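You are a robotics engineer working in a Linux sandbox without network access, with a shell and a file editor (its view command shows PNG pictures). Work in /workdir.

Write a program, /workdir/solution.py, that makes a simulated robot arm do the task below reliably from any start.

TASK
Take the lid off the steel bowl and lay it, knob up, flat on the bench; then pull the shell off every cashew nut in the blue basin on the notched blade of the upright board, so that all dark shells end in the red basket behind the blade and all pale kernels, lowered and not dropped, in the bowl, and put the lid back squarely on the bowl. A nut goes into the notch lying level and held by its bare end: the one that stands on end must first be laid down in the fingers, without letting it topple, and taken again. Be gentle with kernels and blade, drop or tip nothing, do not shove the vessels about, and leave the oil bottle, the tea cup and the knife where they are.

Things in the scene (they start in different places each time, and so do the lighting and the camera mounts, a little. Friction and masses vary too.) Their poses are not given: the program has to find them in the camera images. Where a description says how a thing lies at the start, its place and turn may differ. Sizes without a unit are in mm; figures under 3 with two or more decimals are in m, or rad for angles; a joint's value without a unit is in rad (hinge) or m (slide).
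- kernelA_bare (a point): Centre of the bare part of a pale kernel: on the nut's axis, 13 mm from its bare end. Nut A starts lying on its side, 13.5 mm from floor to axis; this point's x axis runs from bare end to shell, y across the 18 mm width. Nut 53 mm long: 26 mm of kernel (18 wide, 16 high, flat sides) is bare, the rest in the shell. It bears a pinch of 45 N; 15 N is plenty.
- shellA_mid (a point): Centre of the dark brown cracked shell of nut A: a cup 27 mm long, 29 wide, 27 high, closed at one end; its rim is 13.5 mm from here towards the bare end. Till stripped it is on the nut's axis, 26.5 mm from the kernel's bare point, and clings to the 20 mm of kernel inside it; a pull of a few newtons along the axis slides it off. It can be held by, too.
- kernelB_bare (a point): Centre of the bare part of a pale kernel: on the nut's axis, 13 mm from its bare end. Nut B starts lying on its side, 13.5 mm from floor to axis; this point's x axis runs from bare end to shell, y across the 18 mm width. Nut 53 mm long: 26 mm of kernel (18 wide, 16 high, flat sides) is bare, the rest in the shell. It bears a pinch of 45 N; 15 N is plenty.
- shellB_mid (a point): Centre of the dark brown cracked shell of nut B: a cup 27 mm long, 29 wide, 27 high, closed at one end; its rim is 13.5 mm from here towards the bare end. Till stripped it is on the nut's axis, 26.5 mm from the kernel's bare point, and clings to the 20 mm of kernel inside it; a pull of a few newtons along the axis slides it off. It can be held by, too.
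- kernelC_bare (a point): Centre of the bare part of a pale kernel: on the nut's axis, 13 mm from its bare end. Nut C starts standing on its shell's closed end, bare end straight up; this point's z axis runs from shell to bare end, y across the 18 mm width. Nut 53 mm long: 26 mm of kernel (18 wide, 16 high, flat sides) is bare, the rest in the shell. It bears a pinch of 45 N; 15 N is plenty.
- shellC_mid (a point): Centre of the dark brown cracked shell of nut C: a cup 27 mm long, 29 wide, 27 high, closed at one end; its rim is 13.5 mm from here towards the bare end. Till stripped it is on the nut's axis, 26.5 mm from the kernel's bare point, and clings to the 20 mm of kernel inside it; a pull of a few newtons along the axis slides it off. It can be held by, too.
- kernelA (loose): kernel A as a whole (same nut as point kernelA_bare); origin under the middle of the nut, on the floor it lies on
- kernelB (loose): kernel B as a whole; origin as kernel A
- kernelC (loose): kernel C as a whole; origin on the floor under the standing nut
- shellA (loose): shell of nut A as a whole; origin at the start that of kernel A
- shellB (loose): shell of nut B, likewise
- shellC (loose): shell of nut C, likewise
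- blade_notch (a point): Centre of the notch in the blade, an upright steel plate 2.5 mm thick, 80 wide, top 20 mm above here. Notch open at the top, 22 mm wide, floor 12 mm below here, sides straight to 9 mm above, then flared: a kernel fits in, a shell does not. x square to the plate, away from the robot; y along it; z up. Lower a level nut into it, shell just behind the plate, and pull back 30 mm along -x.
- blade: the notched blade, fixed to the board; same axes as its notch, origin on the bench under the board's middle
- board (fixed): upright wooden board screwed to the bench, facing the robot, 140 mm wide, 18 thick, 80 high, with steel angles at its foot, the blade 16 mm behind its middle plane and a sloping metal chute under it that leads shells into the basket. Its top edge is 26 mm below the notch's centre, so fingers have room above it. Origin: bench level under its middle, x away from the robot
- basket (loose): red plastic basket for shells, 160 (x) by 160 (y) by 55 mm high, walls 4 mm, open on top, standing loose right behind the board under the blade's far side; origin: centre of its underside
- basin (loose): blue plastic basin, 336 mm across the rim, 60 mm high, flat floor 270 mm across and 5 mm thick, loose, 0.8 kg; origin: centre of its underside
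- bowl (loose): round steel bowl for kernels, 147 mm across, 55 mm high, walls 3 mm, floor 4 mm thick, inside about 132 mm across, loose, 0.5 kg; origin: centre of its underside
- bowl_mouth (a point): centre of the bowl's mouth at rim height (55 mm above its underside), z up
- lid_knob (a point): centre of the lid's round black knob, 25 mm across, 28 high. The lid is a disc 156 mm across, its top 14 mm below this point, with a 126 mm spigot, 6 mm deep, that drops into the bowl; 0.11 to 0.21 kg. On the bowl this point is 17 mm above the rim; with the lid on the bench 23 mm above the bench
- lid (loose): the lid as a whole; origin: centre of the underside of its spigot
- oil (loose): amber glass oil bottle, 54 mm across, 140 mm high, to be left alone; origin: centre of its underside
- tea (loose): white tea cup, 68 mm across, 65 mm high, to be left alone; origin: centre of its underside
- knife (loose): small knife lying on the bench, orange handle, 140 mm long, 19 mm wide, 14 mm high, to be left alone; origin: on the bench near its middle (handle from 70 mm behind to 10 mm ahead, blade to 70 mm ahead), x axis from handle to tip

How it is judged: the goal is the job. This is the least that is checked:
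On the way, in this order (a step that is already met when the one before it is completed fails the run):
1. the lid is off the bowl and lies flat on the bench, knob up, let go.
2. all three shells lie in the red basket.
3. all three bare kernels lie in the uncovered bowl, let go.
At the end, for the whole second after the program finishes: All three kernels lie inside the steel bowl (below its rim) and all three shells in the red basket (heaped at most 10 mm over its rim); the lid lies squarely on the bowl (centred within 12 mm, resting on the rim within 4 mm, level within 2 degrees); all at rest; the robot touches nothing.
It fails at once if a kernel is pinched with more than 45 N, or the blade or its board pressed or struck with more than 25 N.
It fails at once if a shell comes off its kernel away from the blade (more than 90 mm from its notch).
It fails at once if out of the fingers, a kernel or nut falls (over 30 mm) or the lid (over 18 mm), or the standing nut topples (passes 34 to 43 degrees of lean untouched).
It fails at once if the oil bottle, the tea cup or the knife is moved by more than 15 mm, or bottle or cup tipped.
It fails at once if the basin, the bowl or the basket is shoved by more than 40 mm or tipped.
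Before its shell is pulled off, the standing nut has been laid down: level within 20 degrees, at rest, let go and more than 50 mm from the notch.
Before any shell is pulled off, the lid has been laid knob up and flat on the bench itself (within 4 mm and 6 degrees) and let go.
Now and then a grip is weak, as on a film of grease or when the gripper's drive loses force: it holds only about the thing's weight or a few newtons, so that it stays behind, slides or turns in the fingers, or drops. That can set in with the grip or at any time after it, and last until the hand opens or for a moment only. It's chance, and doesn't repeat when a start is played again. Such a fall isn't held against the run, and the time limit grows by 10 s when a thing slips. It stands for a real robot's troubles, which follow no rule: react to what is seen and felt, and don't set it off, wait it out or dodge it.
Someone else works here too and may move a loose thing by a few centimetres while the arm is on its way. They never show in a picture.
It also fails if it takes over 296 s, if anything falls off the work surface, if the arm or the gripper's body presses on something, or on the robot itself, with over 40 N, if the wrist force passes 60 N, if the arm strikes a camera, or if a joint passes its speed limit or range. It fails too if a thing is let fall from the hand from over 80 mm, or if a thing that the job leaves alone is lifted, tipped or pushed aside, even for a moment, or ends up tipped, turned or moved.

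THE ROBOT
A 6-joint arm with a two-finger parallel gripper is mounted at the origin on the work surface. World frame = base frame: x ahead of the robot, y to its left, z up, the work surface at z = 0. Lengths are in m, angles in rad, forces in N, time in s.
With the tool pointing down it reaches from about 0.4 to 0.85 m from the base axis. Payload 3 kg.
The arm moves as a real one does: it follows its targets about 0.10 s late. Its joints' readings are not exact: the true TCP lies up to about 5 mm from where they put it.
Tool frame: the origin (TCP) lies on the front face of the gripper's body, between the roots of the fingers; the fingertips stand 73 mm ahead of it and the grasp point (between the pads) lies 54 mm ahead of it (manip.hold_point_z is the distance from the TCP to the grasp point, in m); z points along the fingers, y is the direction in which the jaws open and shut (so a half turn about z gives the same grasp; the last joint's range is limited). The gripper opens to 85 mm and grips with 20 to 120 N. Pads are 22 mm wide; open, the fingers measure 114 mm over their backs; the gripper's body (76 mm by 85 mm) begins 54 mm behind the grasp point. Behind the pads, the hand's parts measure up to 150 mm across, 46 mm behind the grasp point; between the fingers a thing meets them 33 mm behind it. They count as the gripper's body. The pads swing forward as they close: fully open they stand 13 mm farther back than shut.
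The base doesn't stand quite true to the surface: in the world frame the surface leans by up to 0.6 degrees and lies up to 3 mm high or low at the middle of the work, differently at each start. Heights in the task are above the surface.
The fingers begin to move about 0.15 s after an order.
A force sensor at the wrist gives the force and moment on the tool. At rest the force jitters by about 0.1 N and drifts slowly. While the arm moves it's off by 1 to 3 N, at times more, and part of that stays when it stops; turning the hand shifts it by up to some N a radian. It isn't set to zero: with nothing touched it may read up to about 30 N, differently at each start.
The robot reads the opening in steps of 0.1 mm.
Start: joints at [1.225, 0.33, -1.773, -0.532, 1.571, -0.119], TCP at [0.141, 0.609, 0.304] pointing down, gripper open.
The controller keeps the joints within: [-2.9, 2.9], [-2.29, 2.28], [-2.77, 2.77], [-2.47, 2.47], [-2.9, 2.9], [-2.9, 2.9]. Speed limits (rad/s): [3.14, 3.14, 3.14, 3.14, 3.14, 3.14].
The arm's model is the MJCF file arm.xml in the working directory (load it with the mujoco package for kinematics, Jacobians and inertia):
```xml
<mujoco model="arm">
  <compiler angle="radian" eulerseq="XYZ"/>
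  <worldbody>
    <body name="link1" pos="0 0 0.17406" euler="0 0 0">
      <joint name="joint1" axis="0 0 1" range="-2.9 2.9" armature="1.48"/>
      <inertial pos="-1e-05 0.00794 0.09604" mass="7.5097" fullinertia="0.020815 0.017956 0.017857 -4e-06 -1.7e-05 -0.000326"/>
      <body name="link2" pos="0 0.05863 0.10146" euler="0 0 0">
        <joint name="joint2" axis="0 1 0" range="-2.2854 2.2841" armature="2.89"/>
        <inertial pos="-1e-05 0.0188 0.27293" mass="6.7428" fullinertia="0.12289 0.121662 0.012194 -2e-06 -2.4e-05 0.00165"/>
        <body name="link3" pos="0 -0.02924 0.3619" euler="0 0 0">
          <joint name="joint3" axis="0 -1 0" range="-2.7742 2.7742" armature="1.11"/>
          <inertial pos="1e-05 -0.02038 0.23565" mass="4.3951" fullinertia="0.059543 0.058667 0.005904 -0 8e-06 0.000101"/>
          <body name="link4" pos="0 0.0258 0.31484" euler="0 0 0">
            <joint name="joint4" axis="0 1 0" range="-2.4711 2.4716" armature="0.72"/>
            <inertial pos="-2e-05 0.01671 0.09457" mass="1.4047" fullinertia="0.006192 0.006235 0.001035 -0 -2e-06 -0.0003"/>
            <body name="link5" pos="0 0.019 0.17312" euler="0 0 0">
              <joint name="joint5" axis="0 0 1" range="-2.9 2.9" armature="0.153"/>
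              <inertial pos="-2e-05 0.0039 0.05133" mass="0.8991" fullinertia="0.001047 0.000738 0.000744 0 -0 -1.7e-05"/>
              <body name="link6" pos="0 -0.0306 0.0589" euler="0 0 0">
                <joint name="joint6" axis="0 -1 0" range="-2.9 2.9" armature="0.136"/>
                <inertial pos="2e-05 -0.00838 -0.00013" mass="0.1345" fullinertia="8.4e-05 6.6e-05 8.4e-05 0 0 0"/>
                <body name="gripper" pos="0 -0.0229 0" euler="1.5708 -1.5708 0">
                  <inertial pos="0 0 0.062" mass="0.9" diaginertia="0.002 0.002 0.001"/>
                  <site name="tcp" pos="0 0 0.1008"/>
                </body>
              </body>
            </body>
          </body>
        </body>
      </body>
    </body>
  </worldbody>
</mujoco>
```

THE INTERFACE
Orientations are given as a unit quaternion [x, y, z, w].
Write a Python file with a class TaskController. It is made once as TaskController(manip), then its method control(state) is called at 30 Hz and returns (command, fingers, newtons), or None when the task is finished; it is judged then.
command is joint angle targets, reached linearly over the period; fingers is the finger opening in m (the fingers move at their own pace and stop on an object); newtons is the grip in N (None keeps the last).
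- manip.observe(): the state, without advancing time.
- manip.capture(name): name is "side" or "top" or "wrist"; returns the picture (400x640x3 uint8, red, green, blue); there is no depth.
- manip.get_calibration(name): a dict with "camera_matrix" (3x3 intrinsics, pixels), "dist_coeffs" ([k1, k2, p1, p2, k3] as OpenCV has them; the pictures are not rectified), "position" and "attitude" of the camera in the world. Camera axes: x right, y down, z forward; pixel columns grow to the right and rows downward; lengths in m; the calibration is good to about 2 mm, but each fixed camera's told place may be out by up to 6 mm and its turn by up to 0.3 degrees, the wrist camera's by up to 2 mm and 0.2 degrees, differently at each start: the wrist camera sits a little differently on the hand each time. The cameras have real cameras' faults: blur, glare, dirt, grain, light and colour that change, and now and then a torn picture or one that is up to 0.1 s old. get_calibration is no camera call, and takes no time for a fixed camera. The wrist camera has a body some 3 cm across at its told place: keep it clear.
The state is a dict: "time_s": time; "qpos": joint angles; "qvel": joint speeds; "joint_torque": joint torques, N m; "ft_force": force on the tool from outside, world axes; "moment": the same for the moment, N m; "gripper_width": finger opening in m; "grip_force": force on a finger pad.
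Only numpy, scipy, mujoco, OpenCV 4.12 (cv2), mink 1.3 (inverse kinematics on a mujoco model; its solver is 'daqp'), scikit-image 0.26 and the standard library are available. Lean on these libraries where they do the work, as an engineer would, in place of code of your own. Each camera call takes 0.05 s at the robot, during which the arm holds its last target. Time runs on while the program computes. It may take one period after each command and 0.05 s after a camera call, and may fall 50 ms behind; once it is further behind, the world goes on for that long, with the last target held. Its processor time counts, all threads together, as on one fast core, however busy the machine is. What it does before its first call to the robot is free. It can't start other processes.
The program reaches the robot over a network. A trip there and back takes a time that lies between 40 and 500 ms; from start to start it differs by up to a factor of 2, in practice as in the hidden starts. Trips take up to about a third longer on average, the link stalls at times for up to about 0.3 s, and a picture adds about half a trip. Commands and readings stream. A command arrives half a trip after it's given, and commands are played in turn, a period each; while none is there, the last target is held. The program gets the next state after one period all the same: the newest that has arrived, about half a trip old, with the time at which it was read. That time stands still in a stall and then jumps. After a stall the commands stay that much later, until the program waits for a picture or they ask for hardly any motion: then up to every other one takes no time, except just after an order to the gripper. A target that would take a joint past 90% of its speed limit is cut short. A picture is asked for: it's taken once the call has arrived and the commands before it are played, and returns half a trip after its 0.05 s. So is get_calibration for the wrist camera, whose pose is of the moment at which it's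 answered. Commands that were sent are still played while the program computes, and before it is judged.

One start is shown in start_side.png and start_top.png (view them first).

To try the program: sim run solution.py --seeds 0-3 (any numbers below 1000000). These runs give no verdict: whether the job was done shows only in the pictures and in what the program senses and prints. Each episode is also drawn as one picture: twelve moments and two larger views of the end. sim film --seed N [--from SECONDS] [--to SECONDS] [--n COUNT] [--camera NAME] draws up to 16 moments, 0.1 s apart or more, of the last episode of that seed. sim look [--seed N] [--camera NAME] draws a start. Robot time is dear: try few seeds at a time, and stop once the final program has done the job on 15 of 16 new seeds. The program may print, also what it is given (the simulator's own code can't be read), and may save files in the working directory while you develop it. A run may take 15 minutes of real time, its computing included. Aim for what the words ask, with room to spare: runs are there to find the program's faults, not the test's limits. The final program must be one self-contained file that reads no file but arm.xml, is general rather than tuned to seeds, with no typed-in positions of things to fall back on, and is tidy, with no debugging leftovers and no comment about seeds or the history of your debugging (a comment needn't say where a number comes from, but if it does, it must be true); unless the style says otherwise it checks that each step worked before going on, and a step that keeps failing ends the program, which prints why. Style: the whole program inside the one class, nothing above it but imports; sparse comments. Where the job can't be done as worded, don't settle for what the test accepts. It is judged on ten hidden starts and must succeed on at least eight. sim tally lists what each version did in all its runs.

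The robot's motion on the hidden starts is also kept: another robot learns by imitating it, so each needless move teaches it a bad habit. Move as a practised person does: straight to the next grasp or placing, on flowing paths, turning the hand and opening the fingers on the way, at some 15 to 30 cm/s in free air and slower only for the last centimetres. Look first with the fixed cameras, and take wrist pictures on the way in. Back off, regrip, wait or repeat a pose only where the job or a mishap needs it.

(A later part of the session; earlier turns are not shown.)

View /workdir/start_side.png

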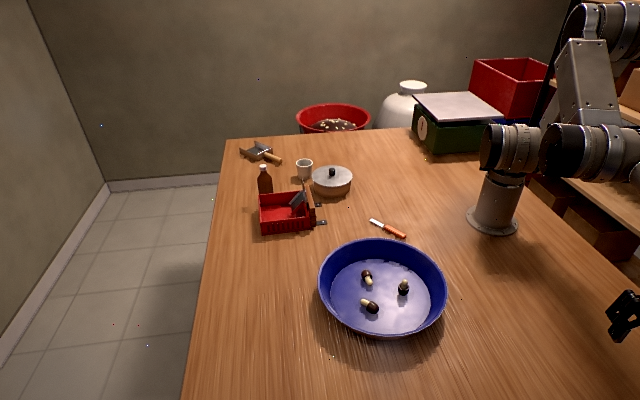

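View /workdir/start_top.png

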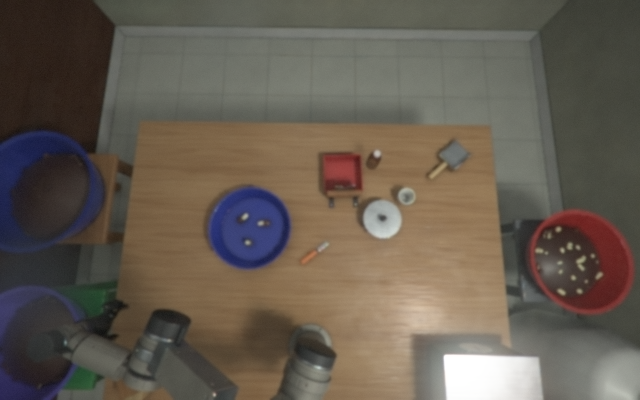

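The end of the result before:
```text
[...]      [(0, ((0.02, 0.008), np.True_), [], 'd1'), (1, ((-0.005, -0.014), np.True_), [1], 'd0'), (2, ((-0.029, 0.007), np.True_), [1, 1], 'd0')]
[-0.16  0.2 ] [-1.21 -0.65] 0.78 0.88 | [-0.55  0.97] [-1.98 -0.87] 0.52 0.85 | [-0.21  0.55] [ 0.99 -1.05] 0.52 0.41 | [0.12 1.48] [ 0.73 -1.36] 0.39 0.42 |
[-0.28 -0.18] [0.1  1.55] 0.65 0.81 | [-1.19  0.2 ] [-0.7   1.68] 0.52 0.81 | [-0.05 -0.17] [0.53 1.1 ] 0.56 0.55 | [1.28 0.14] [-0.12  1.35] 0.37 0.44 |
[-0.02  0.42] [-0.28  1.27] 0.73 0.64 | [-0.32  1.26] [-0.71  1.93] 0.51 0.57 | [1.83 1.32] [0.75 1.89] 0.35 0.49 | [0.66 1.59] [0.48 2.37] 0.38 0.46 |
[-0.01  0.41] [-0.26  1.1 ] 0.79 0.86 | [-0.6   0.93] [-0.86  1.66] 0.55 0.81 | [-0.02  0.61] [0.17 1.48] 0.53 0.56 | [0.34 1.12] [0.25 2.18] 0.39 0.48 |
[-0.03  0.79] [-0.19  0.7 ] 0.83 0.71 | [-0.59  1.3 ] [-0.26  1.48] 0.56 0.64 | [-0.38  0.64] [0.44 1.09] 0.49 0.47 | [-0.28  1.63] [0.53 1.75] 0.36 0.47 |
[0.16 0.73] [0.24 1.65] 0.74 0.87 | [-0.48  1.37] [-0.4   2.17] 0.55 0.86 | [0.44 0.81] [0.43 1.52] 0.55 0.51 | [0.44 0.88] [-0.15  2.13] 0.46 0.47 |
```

```bash
cd /workdir; python dev/mk.py "{'0.68586':[('pull',0,0.0,.7,.021),('grip',0,1.35,.3,.04)],'0.65791':[('grip',0,1.6,.3,.04),('strip',0,1.7,.3,.03),('deposit',1,.3,.3,.03),('lid_on',0,5.0,.3,.04)],'0.68020':[('pull',2,0.0,.7,.021),('deposit',0,1.4,.3,.03)],'0.69155':[('strip',1,2.6,.3,.03),('pull',2,0.5,.5,.022),('lid_on',0,6.0,.3,.04)]}"
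sim run dev/inj.py --seeds 0-3
```

```text
seed 0: ran (109.66 s, 1.12 s of it while the program computed)
  peaks (forces smoothed over 0.04 s; joint_speed as a share of its limit): {'wrist_N': 13.17, 'joint_speed': 0.67}
  printed:
    key 0.68586
    At 8.8 s, taking the lid off: it slipped out of the fingers
    At 20.7 s, shelling nut 1: it slipped out of the fingers
    shells 1 1.68
    shells 2 2.27
    shells 3 3.81
    lid on? True [ 1.3494 -0.5956] 0.9593446729964789 [-0.6077  0.0739] [0.358  1.1376]
    Done in 108.3 s
    weak: ['8.3+0.1', '19.7+0.6', '80.4+0.0']
    F: lid_of=10 lid_of=1 pick=1 strip=2 pull=1 search=2 pick_s=2 lay_do=14 pick_s=2 lay_do=5 pick=2 strip=2 pull=2 deposi=2 pick=1 strip=2 pull=2 deposi=16 pick_s=2 lay_do=4 pick=2 strip=2 pull=2 deposi=2 lid_on=13 lid_on=1 gripmax 28
      pull y -0.4..0.3 z -2.0..0.2 F [0.7 0.5 1.3];  pull y -0.7..-0.0 z -0.8..0.0 F [ 2.2 -0.7 -0.4];  pull y -0.9..-0.2 z -2.0..1.4 F [ 2.  -0.6 -0.9];  pull y -0.5..-0.1 z -1.8..0.0 F [ 2.2 -0.5 -1.1];
    min match {'lid': 0.9, 'basin': 0.72, 'piece': 0.56, 'heldl': 0.71, 'board': 0.58, 'heldk': 0.61, 'bowl': 0.78, 'kernels': 0.66, 'held_lid': 0.83} levels [1.8 3.8 6.2 5.9 5.8 4.6 5.7]
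    lid_off@1 w=24.2 lid_off@9 approach@10 pick@13 w=17.4 strip@15 pull@19 search@21 approach@22 pick_standing@24 w=[-0.0] w=17.4 lay_down@29 w=[T3.1] approach@34 pick_standing@36 w=18.2 lay_down@39 w=[T6.6] approach@42 pick@44 w=17.4 strip@46 pull@51 deposit@52 w=[-0.0] approach@57 pick@60 w=17.4 strip@62 pull@66 deposit@68 w=[T16.0] approach@73 pick_standing@76 w=15.6 lay_down@80 w=[T6.3] approach@83 pick@85 w=15.4 strip@87 pull@91 deposit@93 w=[-0.0] lid_on@99 w=24.2 w=[T5.5] lid_on@107
seed 1: ran (135.01 s, 1.56 s of it while the program computed)
  peaks (forces smoothed over 0.04 s; joint_speed as a share of its limit): {'wrist_N': 59.04, 'joint_speed': 0.83}
  printed:
    key 0.69155
    shells 1 0.53
    At 37.4 s, shelling nut 2: it slipped out of the fingers
    shells 2 1.68
    At 84.3 s, shelling nut 3: it slipped out of the fingers
    shells 3 2.69
    HARD CONTACT 124.7917 [(117.9833, 'lid_on'), (121.3167, 'grip'), (121.825, 'w=24.2')]
    lid on? False [ 4.6619 -5.3988] 3.7084989104128887 [ 1.9315 -3.6748] [0.8446 0.2036]
    lid on? True [1.8216 0.3765] 0.39996172018911397 [-0.0584  0.0692] [0.8446 0.2036]
    Done in 133.6 s
    weak: ['34.0+0.2', '36.9+0.1', '53.9+0.2', '83.5+0.5', '124.4+0.2']
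    F: lid_of=10 pick=1 strip=3 pull=2 deposi=2 pick=1 strip=2 lay_do=0 search=2 pick=1 lay_do=7 pick=2 strip=3 pull=3 deposi=5 pick_s=2 lay_do=5 pick=1 strip=2 pull=3 search=2 pick_s=2 lay_do=3 pick_s=2 lay_do=4 pick=2 strip=2 pull=2 deposi=2 lid_on=65 lid_on=16 lid_on=1 gripmax 29
      pull y -0.0..2.1 z -2.0..0.0 F [ 2.2 -0.7 -0.8];  pull y 0.0..2.1 z -1.9..0.0 F [ 2.8 -0.8 -0.7];  pull y -0.0..2.0 z -1.8..0.3 F [ 3.2  0.7 -0.9];  pull y -0.1..2.0 z -2.0..0.0 F [ 2.4  0.8 -1.1];
    min match {'lid': 0.9, 'basin': 0.79, 'piece': 0.56, 'heldl': 0.33, 'board': 0.64, 'heldk': 0.76, 'bowl': 0.74, 'kernels': 0.74, 'held_lid': 0.81} levels [ 0.9  1.8 -0.1  0.8  0.1  0.6 -0.4  1.1 -0.3]
    lid_off@0 w=24.2 w=[T8.9] approach@10 pick@15 w=17.4 strip@17 pull@22 deposit@24 w=[-0.0] approach@28 pick@32 w=17.4 strip@34 lay_down@37 search@37 approach@39 pick@41 w=[-0.0] w=17.7 lay_down@45 w=[T3.1] approach@50 pick@52 w=17.4 strip@54 pull@59 deposit@60 w=[T2.3] approach@64 pick_standing@68 w=18.1 lay_down@71 w=[T5.5] approach@75 pick@76 w=17.4 strip@78 pull@83 search@84 approach@86 pick_standing@87 w=[-0.0] w=22.1 lay_down@92 w=[-0.0] approach@97 pick_standing@98 w=21.3 lay_down@101 w=[T10.0] approach@104 pick@106 w=17.4 strip@108 pull@112 deposit@114 w=[-0.0] lid_on@118 w=24.2 w=[T17.3] lid_on@126 w=24.9 w=[T4.3] lid_on@132
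seed 2: ran (108.74 s, 1.44 s of it while the program computed)
  peaks (forces smoothed over 0.04 s; joint_speed as a share of its limit): {'wrist_N': 23.94, 'joint_speed': 0.8}
  printed:
    key 0.68020
    shells 1 0.8
    At 24.5 s, shelling nut 1: it slipped out of the fingers
    At 31.8 s, shelling nut 2: it slipped out of the fingers
    shells 2 1.81
    At 63.9 s, shelling nut 3: it slipped out of the fingers
    shells 3 3.44
    lid on? True [ 1.5474 -0.6467] 0.7760998495629847 [-0.5586  0.7627] [-0.0726  0.5142]
    Done in 107.4 s
    weak: ['23.9+0.2', '30.9+0.6', '62.9+0.7']
    F: lid_of=26 pick=1 strip=3 pull=2 deposi=3 search=3 pick=2 strip=1 pick=1 strip=3 pull=2 deposi=14 pick_s=2 lay_do=4 pick=2 strip=3 pull=1 search=2 pick_s=3 lay_do=12 pick_s=4 lay_do=5 pick=2 strip=2 pull=2 deposi=17 lid_on=11 lid_on=2 gripmax 28
      pull y -0.0..2.1 z -2.0..1.3 F [ 2.2  1.  -0.7];  pull y 0.0..2.1 z -1.9..1.4 F [ 2.1 -0.9  0.9];  pull y -0.0..2.0 z -1.9..0.0 F [0.7 1.  1. ];  pull y -0.1..2.0 z -1.9..0.0 F [2.3 0.9 0.9];
    min match {'lid': 0.82, 'basin': 0.57, 'piece': 0.73, 'heldl': 0.76, 'board': 0.68, 'heldk': 0.21, 'bowl': 0.75, 'kernels': 0.77, 'held_lid': 0.88} levels [-1.3 -2.5  1.   2.4  2.7  2.3  3.4  2.7  1.7]
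    lid_off@1 w=24.2 w=[T6.8] approach@11 pick@14 w=17.4 strip@16 pull@20 deposit@22 search@24 approach@26 pick@29 w=18.0 strip@31 approach@32 pick@33 w=17.4 strip@34 pull@39 deposit@41 w=[T14.1] approach@44 pick_standing@47 w=18.5 lay_down@51 w=[T4.4] approach@54 pick@56 w=17.4 strip@58 pull@63 search@64 approach@65 pick_standing@67 w=[-0.0] w=18.4 lay_down@72 w=[T2.5] approach@76 pick_standing@78 w=18.0 lay_down@81 w=[T7.7] approach@84 pick@86 w=17.4 strip@88 pull@92 deposit@94 w=[T16.3] lid_on@98 w=24.2 w=[T5.0] lid_on@106
seed 3: ran (107.48 s, 2.07 s of it while the program computed)
  peaks (forces smoothed over 0.04 s; joint_speed as a share of its limit): {'wrist_N': 28.85, 'joint_speed': 0.72}
  printed:
    key 0.65791
    At 8.8 s, taking the lid off: it slipped out of the fingers
    At 17.8 s, shelling nut 1: it slipped out of the fingers
    shells 1 1.23
    At 55.3 s, shelling nut 2: it slipped out of the fingers
    At 63.8 s, shelling nut 2: the fingers met something on the way in
    At 70.0 s, shelling nut 2: the fingers met something on the way in
    At 76.2 s, shelling nut 2: the fingers met something on the way in
    At 82.0 s, shelling nut 2: the fingers met something on the way in
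    At 88.1 s, shelling nut 2: the fingers met something on the way in
    At 94.3 s, shelling nut 2: the fingers met something on the way in
    At 100.2 s, shelling nut 2: the fingers met something on the way in
    At 106.1 s, shelling nut 2: the fingers met something on the way in
    Stopped at 106.1 s: shelling nut 2 keeps failing: the fingers met something on the way in
    weak: ['8.3+0.1', '17.0+0.1', '54.8+0.1']
    F: lid_of=8 lid_of=2 pick=2 strip=2 search=2 pick=4 lay_do=22 pick=2 strip=2 pull=7 deposi=2 pick=1 strip=2 pull=4 deposi=2 search=3 pick=20 approa=30 pick=21 approa=34 pick=14 approa=27 pick=21 approa=32 pick=16 approa=22 pick=17 approa=31 pick=15 approa=33 pick=18 gripmax 28
      pull y -0.0..2.0 z -1.4..0.0 F [2.8 0.8 6.7];  pull y -0.0..2.0 z -1.6..0.0 F [ 2.8 -0.8  3.8];
    min match {'lid': 0.86, 'basin': 0.79, 'piece': 0.75, 'heldl': 0.27, 'board': 0.56, 'heldk': 0.86, 'bowl': 0.71, 'kernels': 0.93} levels [-3.6 -4.1 -1.2 -2.3]
    lid_off@0 w=24.2 lid_off@9 approach@10 pick@13 w=17.4 strip@15 search@18 approach@19 pick@21 w=[-0.0] w=26.5 lay_down@25 w=[T2.8] approach@30 pick@31 w=15.4 strip@33 pull@37 deposit@39 w=[-0.0] approach@43 pick@46 w=17.4 strip@48 pull@52 deposit@54 search@55 approach@59 pick@61 w=[T20.6] approach@64 pick@66 w=[T18.1] approach@70 pick@74 w=[T17.4] approach@76 pick@78 w=[T20.1] approach@82 pick@85 w=[T20.0] approach@88 pick@90 w=[T19.8] approach@94 pick@98 w=[T19.6] approach@100 pick@102 w=[T19.2]
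seed 0 drawn, picture: /workdir/pics/film_30_0.png
seed 1 drawn, picture: /workdir/pics/film_30_1.png
seed 2 drawn, picture: /workdir/pics/film_30_2.png
seed 3 drawn, picture: /workdir/pics/film_30_3.png
4 run
```

```bash
cd /workdir; cat > dev/t15.py <<'E'
from show import *
ims=[]
L,c=load(ks[3]); ims+=[v[1] for v in L['views'] if v[0]=='wrist' and (18<v[4]<21.5 or 56<v[4]<67)][:6]
for f in L['fits']:
    if f['n']=='find_piece' and 56<L['views'][f['i']][4]<70: print(f['r'] and (f['r'][0],(f['r'][1][:3]-f['board'][:3])@c.turn(f['board'])*1000,f['r'][1][3:]))
A=np.array(L['log'])
for t,n in L['ev']:
    if n[:4]=='w=[T' and t>60: p=A[np.searchsorted(A[:,0],t),18:23]; print((p[:3]-f['board'][:3])@c.turn(f['board'])*1000,p[3:])
L,c=load(ks[0]); ims+=[v[1] for v in L['views'] if v[0]=='wrist' and (68<v[4]<73)][-1:]
L,c=load(ks[2]); ims+=[v[1] for v in L['views'] if v[0]=='wrist' and (41<v[4]<44 or 95<v[4]<98)][-2:]
sheet(ims,3)
plot(ks[1],118,128)
E
python dev/t15.py
```

View /workdir/d/v.png

View /workdir/d/p.png

```text
None
None
('kernel', array([-60.07,  -2.51, -97.15]), array([1.91, 0.  , 3.5 ]))
('kernel', array([-60.83,  -2.31, -97.26]), array([1.91, 0.  , 2.97]))
('kernel', array([-61.89,  -2.15, -97.29]), array([1.91, 0.  , 2.95]))
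[-68.48  24.   -74.91] [-1.23  0.6 ]
[-69.08  22.59 -77.43] [ 1.91 -0.6 ]
[-69.21  23.3  -78.18] [-1.23  0.6 ]
[-68.79  23.92 -75.31] [ 1.91 -0.6 ]
[-68.67  24.22 -75.57] [-1.23  0.6 ]
[-68.64  23.64 -75.7 ] [ 1.91 -0.6 ]
[-68.63  23.86 -75.89] [-1.23  0.6 ]
[-68.8   23.3  -76.34] [ 1.91 -0.6 ]
```

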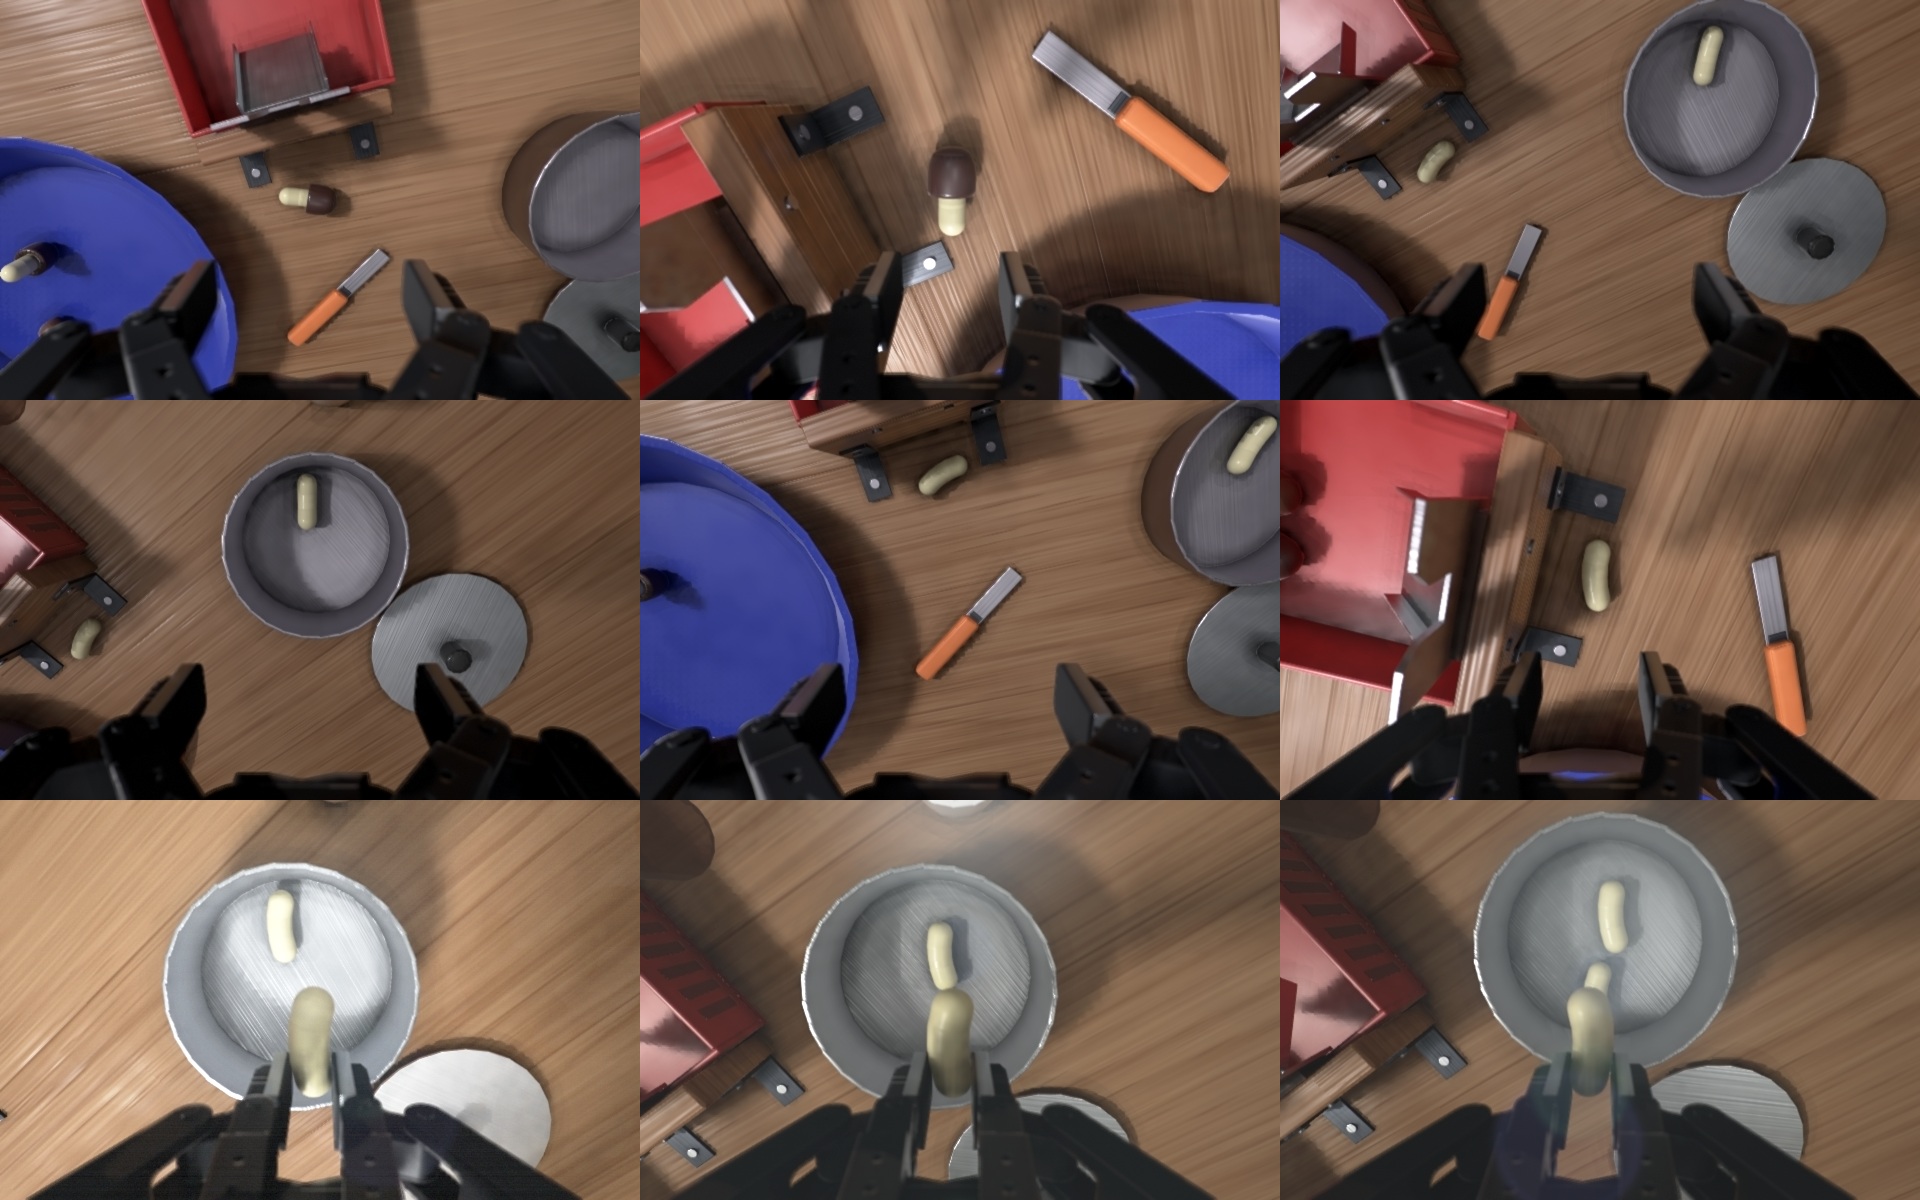

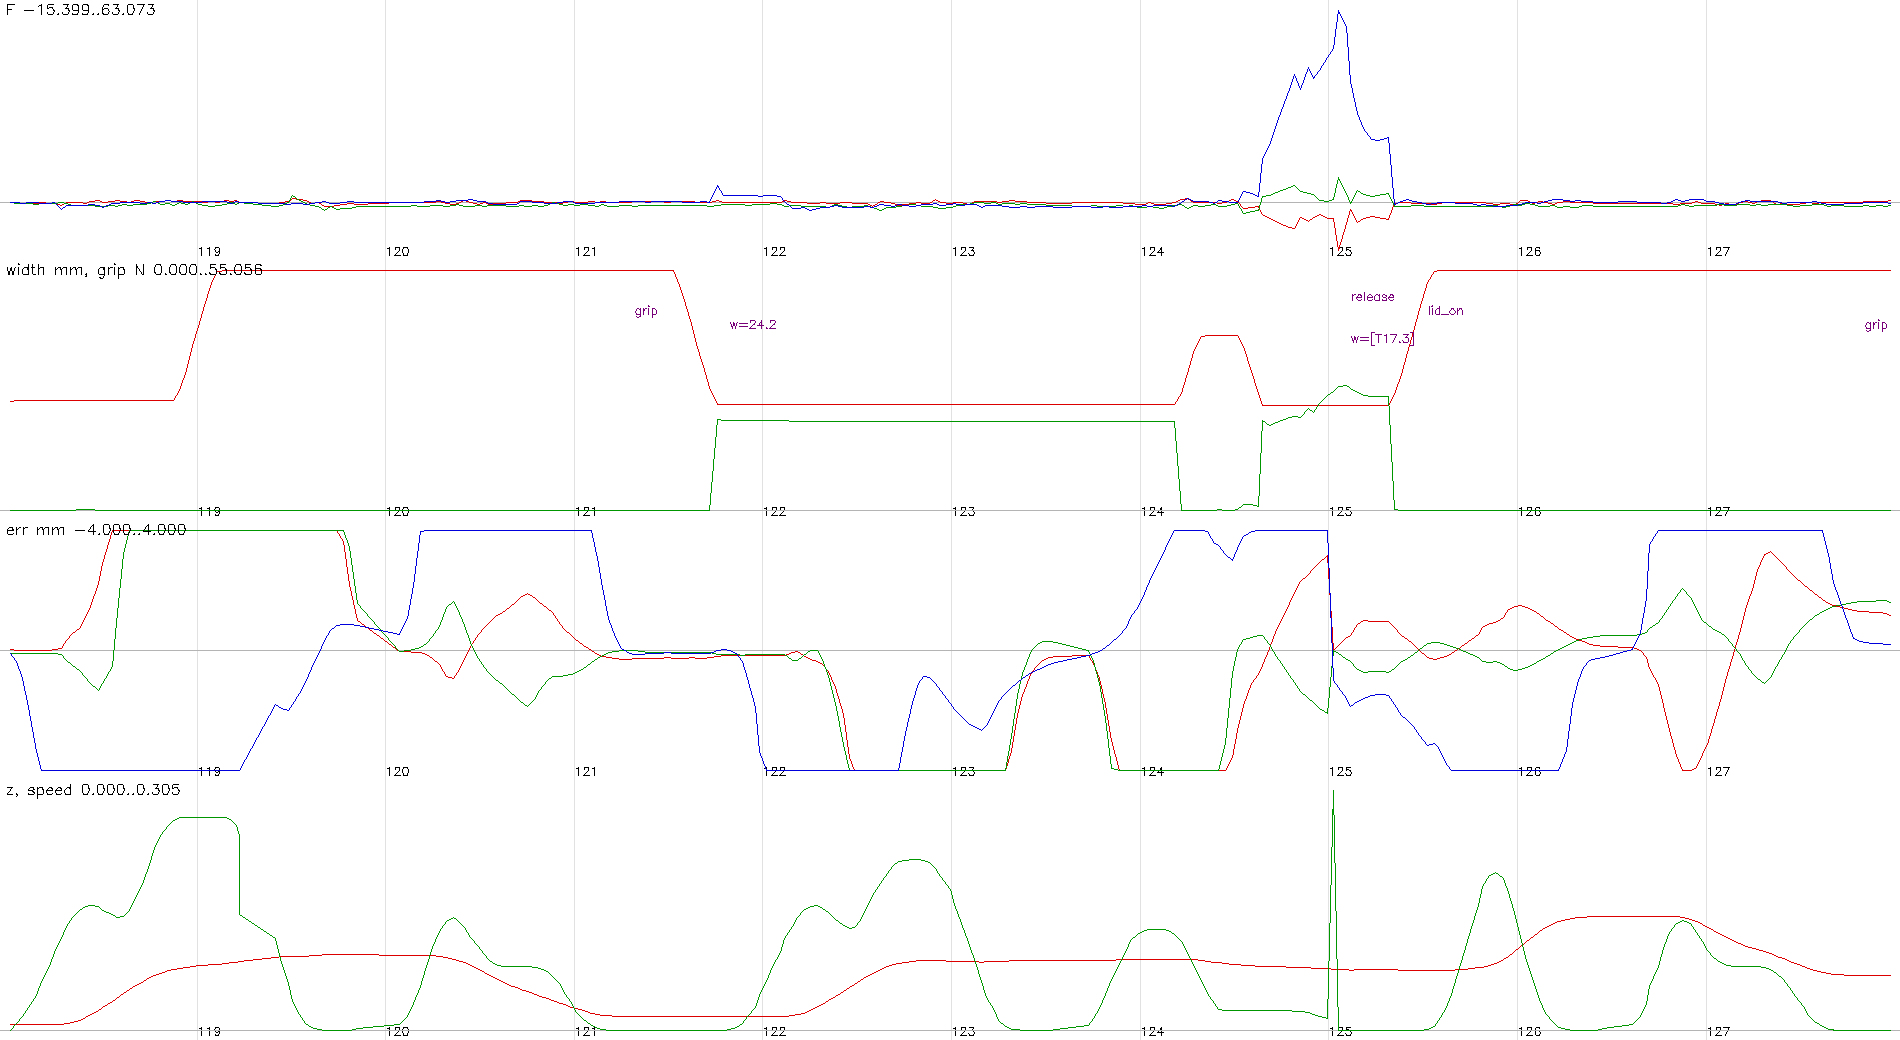

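```bash
cd /workdir; cat > dev/e5.py <<'E'
from ed import *
sub('h',"FAST, BRISK, NEAR, SLOW, CREEP = 0.27, 0.16, 0.08, 0.035, 0.008","FAST, BRISK, NEAR, SLOW, FEEL, CREEP = 0.27, 0.16, 0.08, 0.035, 0.019, 0.008")
sub('h',"0.004, 0.14","0.0052, 0.14")
sub('h',"self.opening, self.held_width, self.stale, self.weakest = 0.085, None, 0, 0.0","self.opening, self.held_width, self.stale = 0.085, None, 0\n        self.weak_at = self.gripped_at = self.looked_at = 0.0")
sub('h',"        self.weakest = min(self.weakest, state[\"grip_force\"])\n","        if state[\"grip_force\"] < self.GRIP_N / 2:\n            self.weak_at = state[\"time_s\"]\n")
sub('h',"self.levels, self.nuts, self.failed_grasps = [], [], []","self.levels, self.nuts, self.kernels, self.failed_grasps = [], [], [], []")
sub('m',"        self.weakest = self.state[\"grip_force\"]\n","        self.looked_at = self.state[\"time_s\"]\n")
sub('m',"        self.held_width = min(width, widths[-1])\n","        self.held_width, self.gripped_at = min(width, widths[-1]), self.state[\"time_s\"]\n")
sub('t',"if not blocked and self.weakest > 0.5 * self.GRIP_N:","if not blocked and self.weak_at < self.looked_at:")
sub('t',"self.weakest < 0.5 * self.GRIP_N:",'self.state["grip_force"] < self.GRIP_N / 2:')
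between('m',"        With a guard in N","    def brake(",'''        With a guard in N, the last leg and any at feeling speed end at a contact, and True is returned.
        """
        poses, speeds = np.array([self.pose] + [pose for pose, _ in legs]), np.array([speed for _, speed in legs])
        lengths = np.linalg.norm(np.diff(poses, axis=0) * (1, 1, 1, 0.14, 0.2), axis=1)
        times = np.r_[0, np.cumsum(lengths / speeds + 1e-6)]
        window = np.hanning(round(blend / self.DT) + 2)[1:-1]
        clock = np.arange(2 - len(window), times[-1] / self.DT + len(window)) * self.DT
        path = np.stack([np.convolve(np.interp(clock, times, column), window / window.sum(), "valid")
                         for column in poses.T], 1)
        starts = (times[:-1] + blend / 2) / self.DT
        armed = int(starts[min([len(legs) - 1, *np.flatnonzero(speeds <= self.FEEL)])])
        carrying, forces = self.held_width, [self.state["ft_force"]]
        for i, pose in enumerate(np.vstack([path] + [path[-1]] * (4 if guard else 0))):
            leg = max(0, np.searchsorted(starts, i, "right") - 1)
            step, self.pose = pose - self.pose, pose
            self.q = self.inverse(pose, self.q)
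            self.lead = lead * np.exp(-i * self.DT / self.SERVO_TIME)
            if opening and (leg > 0 or len(legs) == 1):
                self.opening = opening
            for _ in range(20):
                yield from self.tick()
                if carrying and not self.held_width:
                    yield from self.brake(step)
                    raise self.Mishap("it slipped out of the fingers")
                if not self.stale:
                    forces.append(self.state["ft_force"])
                if not guard or i < armed:
                    forces = forces[-6:]
                    break
                tip = self.forward(self.state["qpos"])[0]
                push = np.linalg.norm(forces[-2:] - np.median(forces, 0), axis=1)
                if push.min() > guard or push[-1] > 2 * guard:
                    self.pose = np.r_[tip + (0, 0, 0.001), pose[3:]]
                    self.q, self.lead = self.inverse(self.pose, self.q), 0.0
                    yield from self.pause(0.1)
                    return True
                # The arm is stiff, so a feeling target never runs far ahead of it, however slow the link.
                if speeds[leg] > self.FEEL or tip[2] - pose[2] < 0.0007 + 0.19 * speeds[leg]:
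                    break
        self.lead = 0.0
        return False

''')
# lid
sub('t',"""        if self.covered is None:
""","""        level = self.turn(self.lid)[2, 2] > np.cos(0.04)
        if self.covered is None or level and abs(self.lid[2] - self.covered[2]) < 0.002:
""")
sub('t',"""        elif (self.apart(self.lid, self.bowl) > 0.16 and self.turn(self.lid)[2, 2] > np.cos(0.04)
              and self.lid[2] < self.level(self.lid) + self.LID_ON_BENCH + 0.004):""","""        elif (level and self.apart(self.lid, self.bowl) > 0.16
              and self.lid[2] < self.level(self.lid) + self.LID_ON_BENCH + 0.005):""")
sub('t',"(self.above(down, 0.018), self.BRISK), (self.above(down, 0.004), self.NEAR * 0.7),","(self.above(down, 0.019), self.BRISK), (self.above(down, 0.0035), self.FEEL),")
sub('t',"(self.above(down, 0.02), self.BRISK * 0.8), (self.above(down, 0.004), self.SLOW * 0.7),","(self.above(down, 0.021), self.BRISK * 0.8), (self.above(down, 0.004), self.FEEL),")
# grasps
between('t',"    def grasps(","    def standing_grasp(",'''    def grasps(self, name, pose):
        """Ways to take a lying nut or kernel as (hand pose, width, plain), the plainest first."""
        if name == "lying":
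            holds = [(-self.BARE_GRIP, 0, 0.0175), (0.011, 0, 0.028), (0, 1, 0.052)]
        else:
            holds = [(-self.BARE_GRIP, 0, 0.0175), (0.014, 0, 0.0175), (-0.003, 0, 0.0175), (-0.003, 1, 0.045)]
        options = []
        for along, endwise, width in holds:
            point = pose[:3] + along * self.heading(pose[3])
            for quarters in range(endwise - 6, 7, 2):
                wanted = self.wrap(pose[3]) + quarters * np.pi / 2
                yaw = self.outward(point) + np.clip(wanted - self.outward(point), -self.TURN, self.TURN)
                by_end = along > 0 and name == "kernel" if quarters % 4 else along < -0.01
                for pitch in (0, -0.3, 0.3, -0.6, 0.6) if abs(yaw - wanted) < 0.4 else ():
                    z = max(self.RISE[name] - 0.007, 0.0035 + 0.011 * abs(np.sin(pitch))) + pose[2] - self.RISE[name]
                    grasp, plain = np.r_[point[:2], z, yaw, pitch], by_end and not pitch
                    tried = sum(np.linalg.norm((grasp - old) * (1, 1, 0, 0.02, 0.05)) < 0.01 for old in self.failed_grasps)
                    cost = (2 * (not plain) + 2 * endwise + 3 * abs(pitch) + 3 * abs(yaw - wanted)
                            + 0.3 * abs(yaw - self.pose[3]) + 3 * max(0, tried - (self.apart(point, self.basin) < 0.1)))
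                    options.append((cost, grasp, width, plain))
        return [option[1:] for option in sorted(options, key=lambda option: option[0])]

    def pick(self, name, pose):
        """Takes a lying nut or kernel. True if it is held level and square by its bare end."""
        options = self.grasps(name, pose)
        fitting = ((grasp, width, plain, width + play)
                   for margin, play in ((0.006, self.OPEN - 0.0175), (0.005, 0.012), (0.001, 0.01), (-0.003, 0.008))
                   for grasp, width, plain in options
                   if self.clearance(grasp, width + play) > margin and self.reachable(grasp))
        choice = next(fitting, None)
        if choice is None:
            raise RuntimeError("it lies where the hand cannot get at it")
        grasp, width, plain, self.opening = choice
        self.twist = 0.0 if plain else self.wrap(pose[3] - grasp[3])
        self.offset = (pose[:3] - grasp[:3]) @ self.turn(np.r_[0, 0, 0, grasp[3], 0, 0])
        if plain:
            self.offset[:2] = self.BARE_GRIP, 0
        back = np.r_[-self.hand_axes(grasp)[:, 2], 0, 0]
        straight = plain and self.apart(grasp, self.pose) < 0.025 and abs(grasp[3] - self.pose[3]) < 0.4
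        lined_up = grasp + back * (0.04 if straight else (self.pose[2] - grasp[2]) / back[2])
        self.failed_grasps.append(grasp)
        yield from self.reach_in(lined_up, grasp, self.BRISK if straight else self.FAST)
        yield from self.grip(width)
        self.failed_grasps.clear()
        if grasp[4]:
            yield from self.glide((grasp + 0.03 * back, self.NEAR), blend=0.3)
        return plain and self.state["gripper_width"] < 0.0188

    def reach_in(self, lined_up, grasp, speed):
        """Goes in along the fingers, and feels its way where shells or other things may lie beside the nut."""
        back = np.r_[-self.hand_axes(grasp)[:, 2], 0, 0]
        if self.apart(grasp, self.basin) < 0.105:
            legs = (grasp + 0.02 * back, self.BRISK * 0.8), (grasp, self.NEAR * 0.8)
        else:
            legs = (grasp + 0.032 * back, self.NEAR), (grasp, self.FEEL * 0.7)
        if (yield from self.glide((lined_up, speed), *legs, guard=5, blend=0.4)):
            yield from self.glide((lined_up, self.NEAR), blend=0.3)
            raise self.Mishap("the fingers met something on the way in")

''')
sub('t',"        self.offset = np.array([0.012, 0, 0] if grasp[4] else [0, 0, -0.012])\n","        self.offset, self.twist = np.array([0.012, 0, 0] if grasp[4] else [0, 0, -0.012]), 0.0\n")
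between('t',"        by_bare_end = yield","    def hover_pose(",'''        if not (yield from self.pick(name, pose)):
            return (yield from self.lay_down(self.pose[4], name))
        if name == "lying" and not (yield from self.strip()):
            return (yield from self.lay_down(0.0, drag=True))
        return (yield from self.deposit(count))

''')
between('t',"        ahead = -1 if self.offset[0]","        down, nut = next(",'''        floor = self.floor(self.basin)
        pitch += 0.5 * drag
        inside = self.apart(self.pose, self.basin) < 0.135
        points = [self.basin[:2] + 0.05 * self.heading(a)[:2] for a in np.arange(6) * np.pi / 3]
        points += [self.basin[:2]] + [self.pose[:2]] * int(self.apart(self.pose, self.basin) < 0.09)
        turns = (-2.1, -1.6, 1.6, 2.1) + (-0.8, 0, 0.8) * int(pitch <= 0.3)
        options = []
        for point in points:
            for turn in (turn for turn in turns if abs(self.wrap(turn + self.twist)) < 2.5):
                yaw = self.outward(point) + turn
                down = np.r_[point, floor + self.RISE[name] - self.offset[2] * (not drag), yaw, pitch]
                centre = self.place(self.offset, np.r_[down[:4], 0, 0])
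                nut = np.r_[centre[:2], floor + self.RISE[name], yaw + self.twist, np.pi / 2 * (name == "standing"), 0]
                room = min([self.clearance(down, opening, self.nuts), 0.012, 0.092 - self.apart(nut, self.basin)]
                           + [self.apart(nut, other) - 0.065 for _, other in self.nuts])
                options.append((0.1 * abs(yaw - self.pose[3]) + self.apart(down, self.pose) - 100 * room, down, nut))
''')
sub('t',"        pitch += 0.5 * drag\n","        opening = max(self.OPEN, self.state[\"gripper_width\"] + 0.014)\n        pitch += 0.5 * drag\n")
sub('t',"0.6 * ahead * self.heading(down[3])[:2] * (pitch > 0.3)","0.6 * self.heading(nut[3])[:2] * (pitch > 0.3)")
sub('t',"""        yield from self.glide(*legs, (down + 0.006 * sweep, self.NEAR * 0.8),
                              (self.above(down, -0.002), self.CREEP * 1.3), guard=2.5)
        yield from self.release(self.OPEN)
""","""        if drag:
            legs += [(down + 0.006 * sweep, self.SLOW)]
        elif name == "standing" or self.weak_at > self.gripped_at:
            legs += [(down + 0.015 * sweep, self.NEAR * 0.8), (down + 0.004 * sweep, self.FEEL)]
        else:
            legs += [(down + 0.007 * sweep, self.NEAR * 0.8)]
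        yield from self.glide(*legs, (self.above(down, -0.002), self.CREEP * 1.4), guard=2.5)
        yield from self.release(opening)
""")
sub('t',"""        if drag:
            legs += [(down + 0.006 * sweep, self.SLOW)]
        elif name == "standing" or self.weak_at > self.gripped_at:""","""        if drag or pitch > 0.3 and self.weak_at > self.gripped_at:
            legs += [(down + 0.006 * sweep, self.SLOW)]
        elif name == "standing":""")
sub('t',"""                if len(self.find_kernels(self.view)) > count:
                    return True
""","""                kernels = self.find_kernels(self.view)
                if len(kernels) > count:
                    self.kernels = kernels
                    return True
""")
between('t',"    def free_slot(","    def deposit(",'''    def free_slot(self, yaw):
        """A hand pose that lays a kernel beside those in the bowl, and whether the fingers have room there."""
        lying = np.vstack([self.place([(x, 0, 0) for x in (-0.018, -0.008, 0.002, 0.012)], pose)
                           for pose in self.kernels + [np.ones(6)]])
        slots = [(0, *slot) for slot in self.SLOTS]
        slots += [(turn, ahead, left) for turn in (0, -0.7, 0.7, -1.4, 1.4, -2.1, 2.1)
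                  for ahead in (0.015, 0, -0.015) for left in (0, -0.014, 0.014)]
        options = []
        for turn, ahead, left in slots:
            frame = self.turn(np.r_[0, 0, 0, yaw + turn, 0, 0])
            tip = self.bowl[:3] + frame @ (ahead, left, self.VESSEL_FLOOR - self.RIM_Z + 0.002)
            near = ((lying - tip) @ frame)[:, :2]
            fingers, kernel = (np.linalg.norm(np.maximum(abs(near - (centre, 0)) - half, 0), axis=1).min() - 0.009
                               for centre, half in ((0, (0.011, 0.025)), (0.017, (0.023, 0.009))))
            options.append((min(fingers, kernel + 0.003, 0), np.r_[tip, yaw + turn, 0], fingers > 0))
        return max(options, key=lambda option: option[0])[1:]

''')
s=open('dev/p1_task.py').read(); i=s.index("        self.bowl = bowl\n        kernels =")
open('dev/p1_task.py','w').write(s[:i]+'''        self.kernels = [pose + bowl - self.bowl for pose in self.kernels]
        self.bowl = bowl
        self.kernels = max(self.find_kernels(beside), self.kernels, key=len)
        down, roomy = self.free_slot(yaw)
        self.kernels_before = self.kernels + [np.r_[down[:3] + self.BARE_GRIP * self.heading(down[3]), down[3], 0, 0]]
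        held = self.find_held(self.view, "kernel")
        level = held is not None and abs(held[4]) < 0.2
        if level:
            down[:3] -= ((held[:3] - self.view["tip"]) @ self.view["axes"][:, 0] - self.BARE_GRIP) * self.heading(down[3])
        feel = 0.042 if not level else 0.006 if roomy and self.weak_at < self.gripped_at else 0.02
        yield from self.glide((self.above(down, 0.075), self.BRISK), (self.above(down, feel + 0.014), self.BRISK),
                              (self.above(down, feel), self.NEAR * 0.8), (down, self.FEEL * 0.75), guard=2.5, blend=0.4)
        yield from self.release(0.025)
        self.kernels.append(np.r_[down[:3] + self.BARE_GRIP * self.heading(down[3]), down[3], 0, 0])
        return True

    def count_shells(self, wanted):
        for _ in range(2):
            yield from self.look("top", 0.05)
            self.basket, shells = self.find_basket(self.view) or (self.basket, 0)
            if shells > wanted - 0.75:
                return
        print(f"The top camera makes out fewer than {wanted} shells in the basket")

'''.replace("        self.kernels_before = self.kernels + [np.r_[down[:3] + self.BARE_GRIP * self.heading(down[3]), down[3], 0, 0]]\n",""))
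sub('dev/dbg.py',"    cur=[]\n","    cur=[]\n    def find_basket(s,v):\n        r=super().find_basket(v); s.L['ev'].append((s.state['time_s'],'w=sh%.1f'%(r[1] if r else -1))); return r\n")
E
python dev/e5.py; python dev/off.py
python dev/mk.py "{'0.65791':[('grip',0,1.15,.3,.04),('deposit',0,.3,.3,.03),('strip',1,1.0,.1,.0186)],'0.69155':[('strip',0,1.2,.13,.019),('deposit',0,1.4,.3,.03),('lid_on',0,6.2,.3,.04)],'0.66847':[('grip',0,1.0,.3,.04),('strip',0,.9,.3,.03),('deposit',1,.8,.3,.03),('lid_on',0,5.2,.3,.04)]}"
sim run dev/inj.py --seeds 1; sim run dev/inj.py --seeds 3;sim run dev/inj.py --seeds 5
```

```text
seed 1: ran (103.98 s, 1.52 s of it while the program computed)
  peaks (forces smoothed over 0.04 s; joint_speed as a share of its limit): {'wrist_N': 36.47, 'joint_speed': 0.73}
  printed:
    key 0.69155
    At 18.9 s, shelling nut 1: it slipped out of the fingers
    HARD CONTACT 23.3 [(18.9417, 'search'), (20.4917, 'approach'), (22.25, 'pick')]
    At 24.3 s, shelling nut 1: the fingers met something on the way in
    At 27.5 s, shelling nut 1: the fingers met something on the way in
    At 30.4 s, shelling nut 1: the fingers met something on the way in
    At 34.1 s, shelling nut 1: the fingers met something on the way in
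    At 53.8 s, shelling nut 1: it slipped out of the fingers
    lid on? True [ 0.9083 -0.3345] 0.7091855066023791 [-0.0364  0.0275] [0.8928 0.2601]
    Done in 102.6 s
    weak: ['18.7+0.0', '53.3+0.1', '100.8+0.1']
    F: lid_of=11 pick=1 strip=2 search=1 pick=44 pick=38 pick=43 pick=38 pick=3 lay_do=13 pick=2 strip=2 pull=2 deposi=2 search=2 pick=2 strip=5 pull=2 deposi=3 pick_s=2 lay_do=5 pick=2 strip=2 pull=2 deposi=10 lid_on=24 lid_on=2 gripmax 25
      pull y -0.1..1.6 z -1.2..0.0 F [ 2.1  1.  -0.7];  pull y -0.3..1.5 z -1.2..0.0 F [ 2.2 -0.5  0.6];  pull y 0.1..1.7 z -1.2..0.0 F [ 2.1  0.9 -0.7];
    min match {'lid': 0.93, 'basin': 0.8, 'piece': 0.71, 'heldl': 0.73, 'board': 0.63, 'heldk': 0.16, 'bowl': 0.77, 'kernels': 0.73, 'held_lid': 0.87} levels [ 0.4  1.3 -0.1 -0.3 -0.1 -0.1 -0.3 -0.3  0.9  0.9  0.9  0.2]
    w=sh0.0 lid_off@0 w=24.2 w=[T8.9] approach@11 pick@15 w=17.4 strip@17 search@19 approach@20 pick@22 approach@24 pick@25 approach@27 pick@28 approach@30 pick@31 approach@34 pick@35 w=26.5 lay_down@38 w=[T3.3] approach@42 pick@43 w=15.4 strip@45 pull@50 deposit@51 w=sh0.6 search@54 approach@55 pick@59 w=17.4 strip@60 pull@65 deposit@67 w=sh1.4 w=[T1.2] approach@71 pick_standing@75 w=21.5 lay_down@78 w=[T10.3] approach@81 pick@83 w=17.4 strip@84 pull@89 deposit@90 w=sh3.0 w=[T18.0] lid_on@94 w=24.2 w=[T16.1] lid_on@102
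seed 1 drawn, picture: /workdir/pics/film_31_1.png
1 run
seed 3: ran (106.38 s, 1.19 s of it while the program computed)
  peaks (forces smoothed over 0.04 s; joint_speed as a share of its limit): {'wrist_N': 15.23, 'joint_speed': 0.82}
  printed:
    key 0.65791
    At 8.3 s, taking the lid off: it slipped out of the fingers
    At 23.2 s, shelling nut 1: it slipped out of the fingers
    At 31.0 s, shelling nut 1: it slipped out of the fingers
    At 57.1 s, shelling nut 2: it slipped out of the fingers
    lid on? True [ 1.9586 -0.6352] 0.5421956773269399 [-0.3996  0.1734] [-0.5039  0.5557]
    Done in 105.0 s
    weak: ['7.9+0.1', '22.7+0.1', '30.6+0.2', '56.8+0.0']
    F: lid_of=7 lid_of=2 pick=1 strip=2 pull=3 deposi=1 search=2 pick=2 pick=2 lay_do=12 pick=2 deposi=16 pick=1 strip=2 search=2 pick=1 strip=2 pull=3 deposi=2 pick_s=2 lay_do=8 pick=2 strip=2 pull=2 deposi=2 lid_on=17 lid_on=2 gripmax 24
      pull y -0.2..1.5 z -1.1..0.0 F [ 3.2  1.  -0.8];  pull y -0.1..1.1 z -0.6..0.0 F [ 3.3  0.9 -1. ];  pull y -0.1..1.8 z -1.2..0.2 F [2.6 0.9 1.1];
    min match {'lid': 0.45, 'basin': 0.66, 'piece': 0.75, 'heldl': 0.71, 'board': 0.56, 'heldk': 0.83, 'bowl': 0.72, 'kernels': 0.93, 'held_lid': 0.75} levels [-3.7 -3.1 -1.6 -2.2 -3.2 -2.5 -3.4]
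    w=sh0.0 lid_off@0 w=24.2 lid_off@8 approach@11 pick@14 w=17.4 strip@16 pull@20 deposit@22 search@23 approach@24 pick@26 w=[-0.0] w=17.2 approach@31 pick@33 w=[-0.0] w=17.2 lay_down@38 w=[T2.1] approach@42 pick@44 w=17.4 deposit@46 w=sh0.8 w=[T3.4] approach@50 pick@54 w=17.4 strip@56 search@57 approach@58 pick@60 w=17.4 strip@61 pull@65 deposit@67 w=sh1.7 w=[--0.0] approach@71 pick_standing@75 w=17.5 lay_down@78 w=[T3.5] approach@81 pick@83 w=17.4 strip@85 pull@89 deposit@91 w=sh2.4 w=[--0.0] lid_on@95 w=24.2 w=[T5.2] lid_on@104
seed 3 drawn, picture: /workdir/pics/film_32_3.png
1 run
seed 5: ran (108.89 s, 1.18 s of it while the program computed)
  peaks (forces smoothed over 0.04 s; joint_speed as a share of its limit): {'wrist_N': 16.98, 'joint_speed': 0.75}
  printed:
    key 0.66847
    At 8.7 s, taking the lid off: it slipped out of the fingers
    At 23.3 s, shelling nut 1: it slipped out of the fingers
    At 56.2 s, shelling nut 2: it slipped out of the fingers
    lid on? True [ 3.6363 -2.253 ] 1.1680216341907537 [-0.9142  0.1356] [0.3661 0.7881]
    Done in 107.5 s
    weak: ['8.2+0.1', '22.8+0.1', '55.7+0.2', '103.3+0.0']
    F: lid_of=7 lid_of=21 pick=1 strip=3 search=2 pick=2 strip=2 pull=2 deposi=11 pick=1 strip=2 pull=2 deposi=2 search=2 pick=4 deposi=10 pick_s=2 lay_do=5 pick=2 strip=2 pull=11 deposi=10 lid_on=16 lid_on=1 gripmax 27
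      pull y -0.2..1.2 z -1.0..0.6 F [ 2.7  0.9 -0.9];  pull y -0.1..1.3 z -1.0..0.0 F [2.1 1.  1.1];  pull y -0.2..1.9 z -1.3..0.5 F [ 6.5 -1.   9.7];
    min match {'lid': 0.86, 'basin': 0.77, 'piece': 0.79, 'heldl': 0.76, 'board': 0.69, 'heldk': 0.77, 'bowl': 0.77, 'kernels': 0.87, 'held_lid': 0.86} levels [-3.3 -2.6  2.5  2.8  1.6  2.3  3.9]
    w=sh0.0 lid_off@1 w=24.2 lid_off@9 w=24.2 w=[T8.8] approach@15 pick@20 w=17.5 strip@21 search@23 approach@25 pick@27 w=[-0.0] w=17.4 strip@31 pull@36 deposit@37 w=sh1.7 w=[T2.2] approach@42 pick@46 w=17.4 strip@48 pull@52 deposit@54 search@56 approach@59 pick@60 w=[-0.0] w=17.4 deposit@64 w=sh2.8 w=[T1.9] approach@68 pick_standing@72 w=19.3 lay_down@75 w=[T6.2] approach@79 pick@81 w=17.4 strip@83 pull@91 deposit@92 w=sh4.3 w=[T3.2] lid_on@98 w=24.2 w=[T5.7] lid_on@106
seed 5 drawn, picture: /workdir/pics/film_33_5.png
1 run
```

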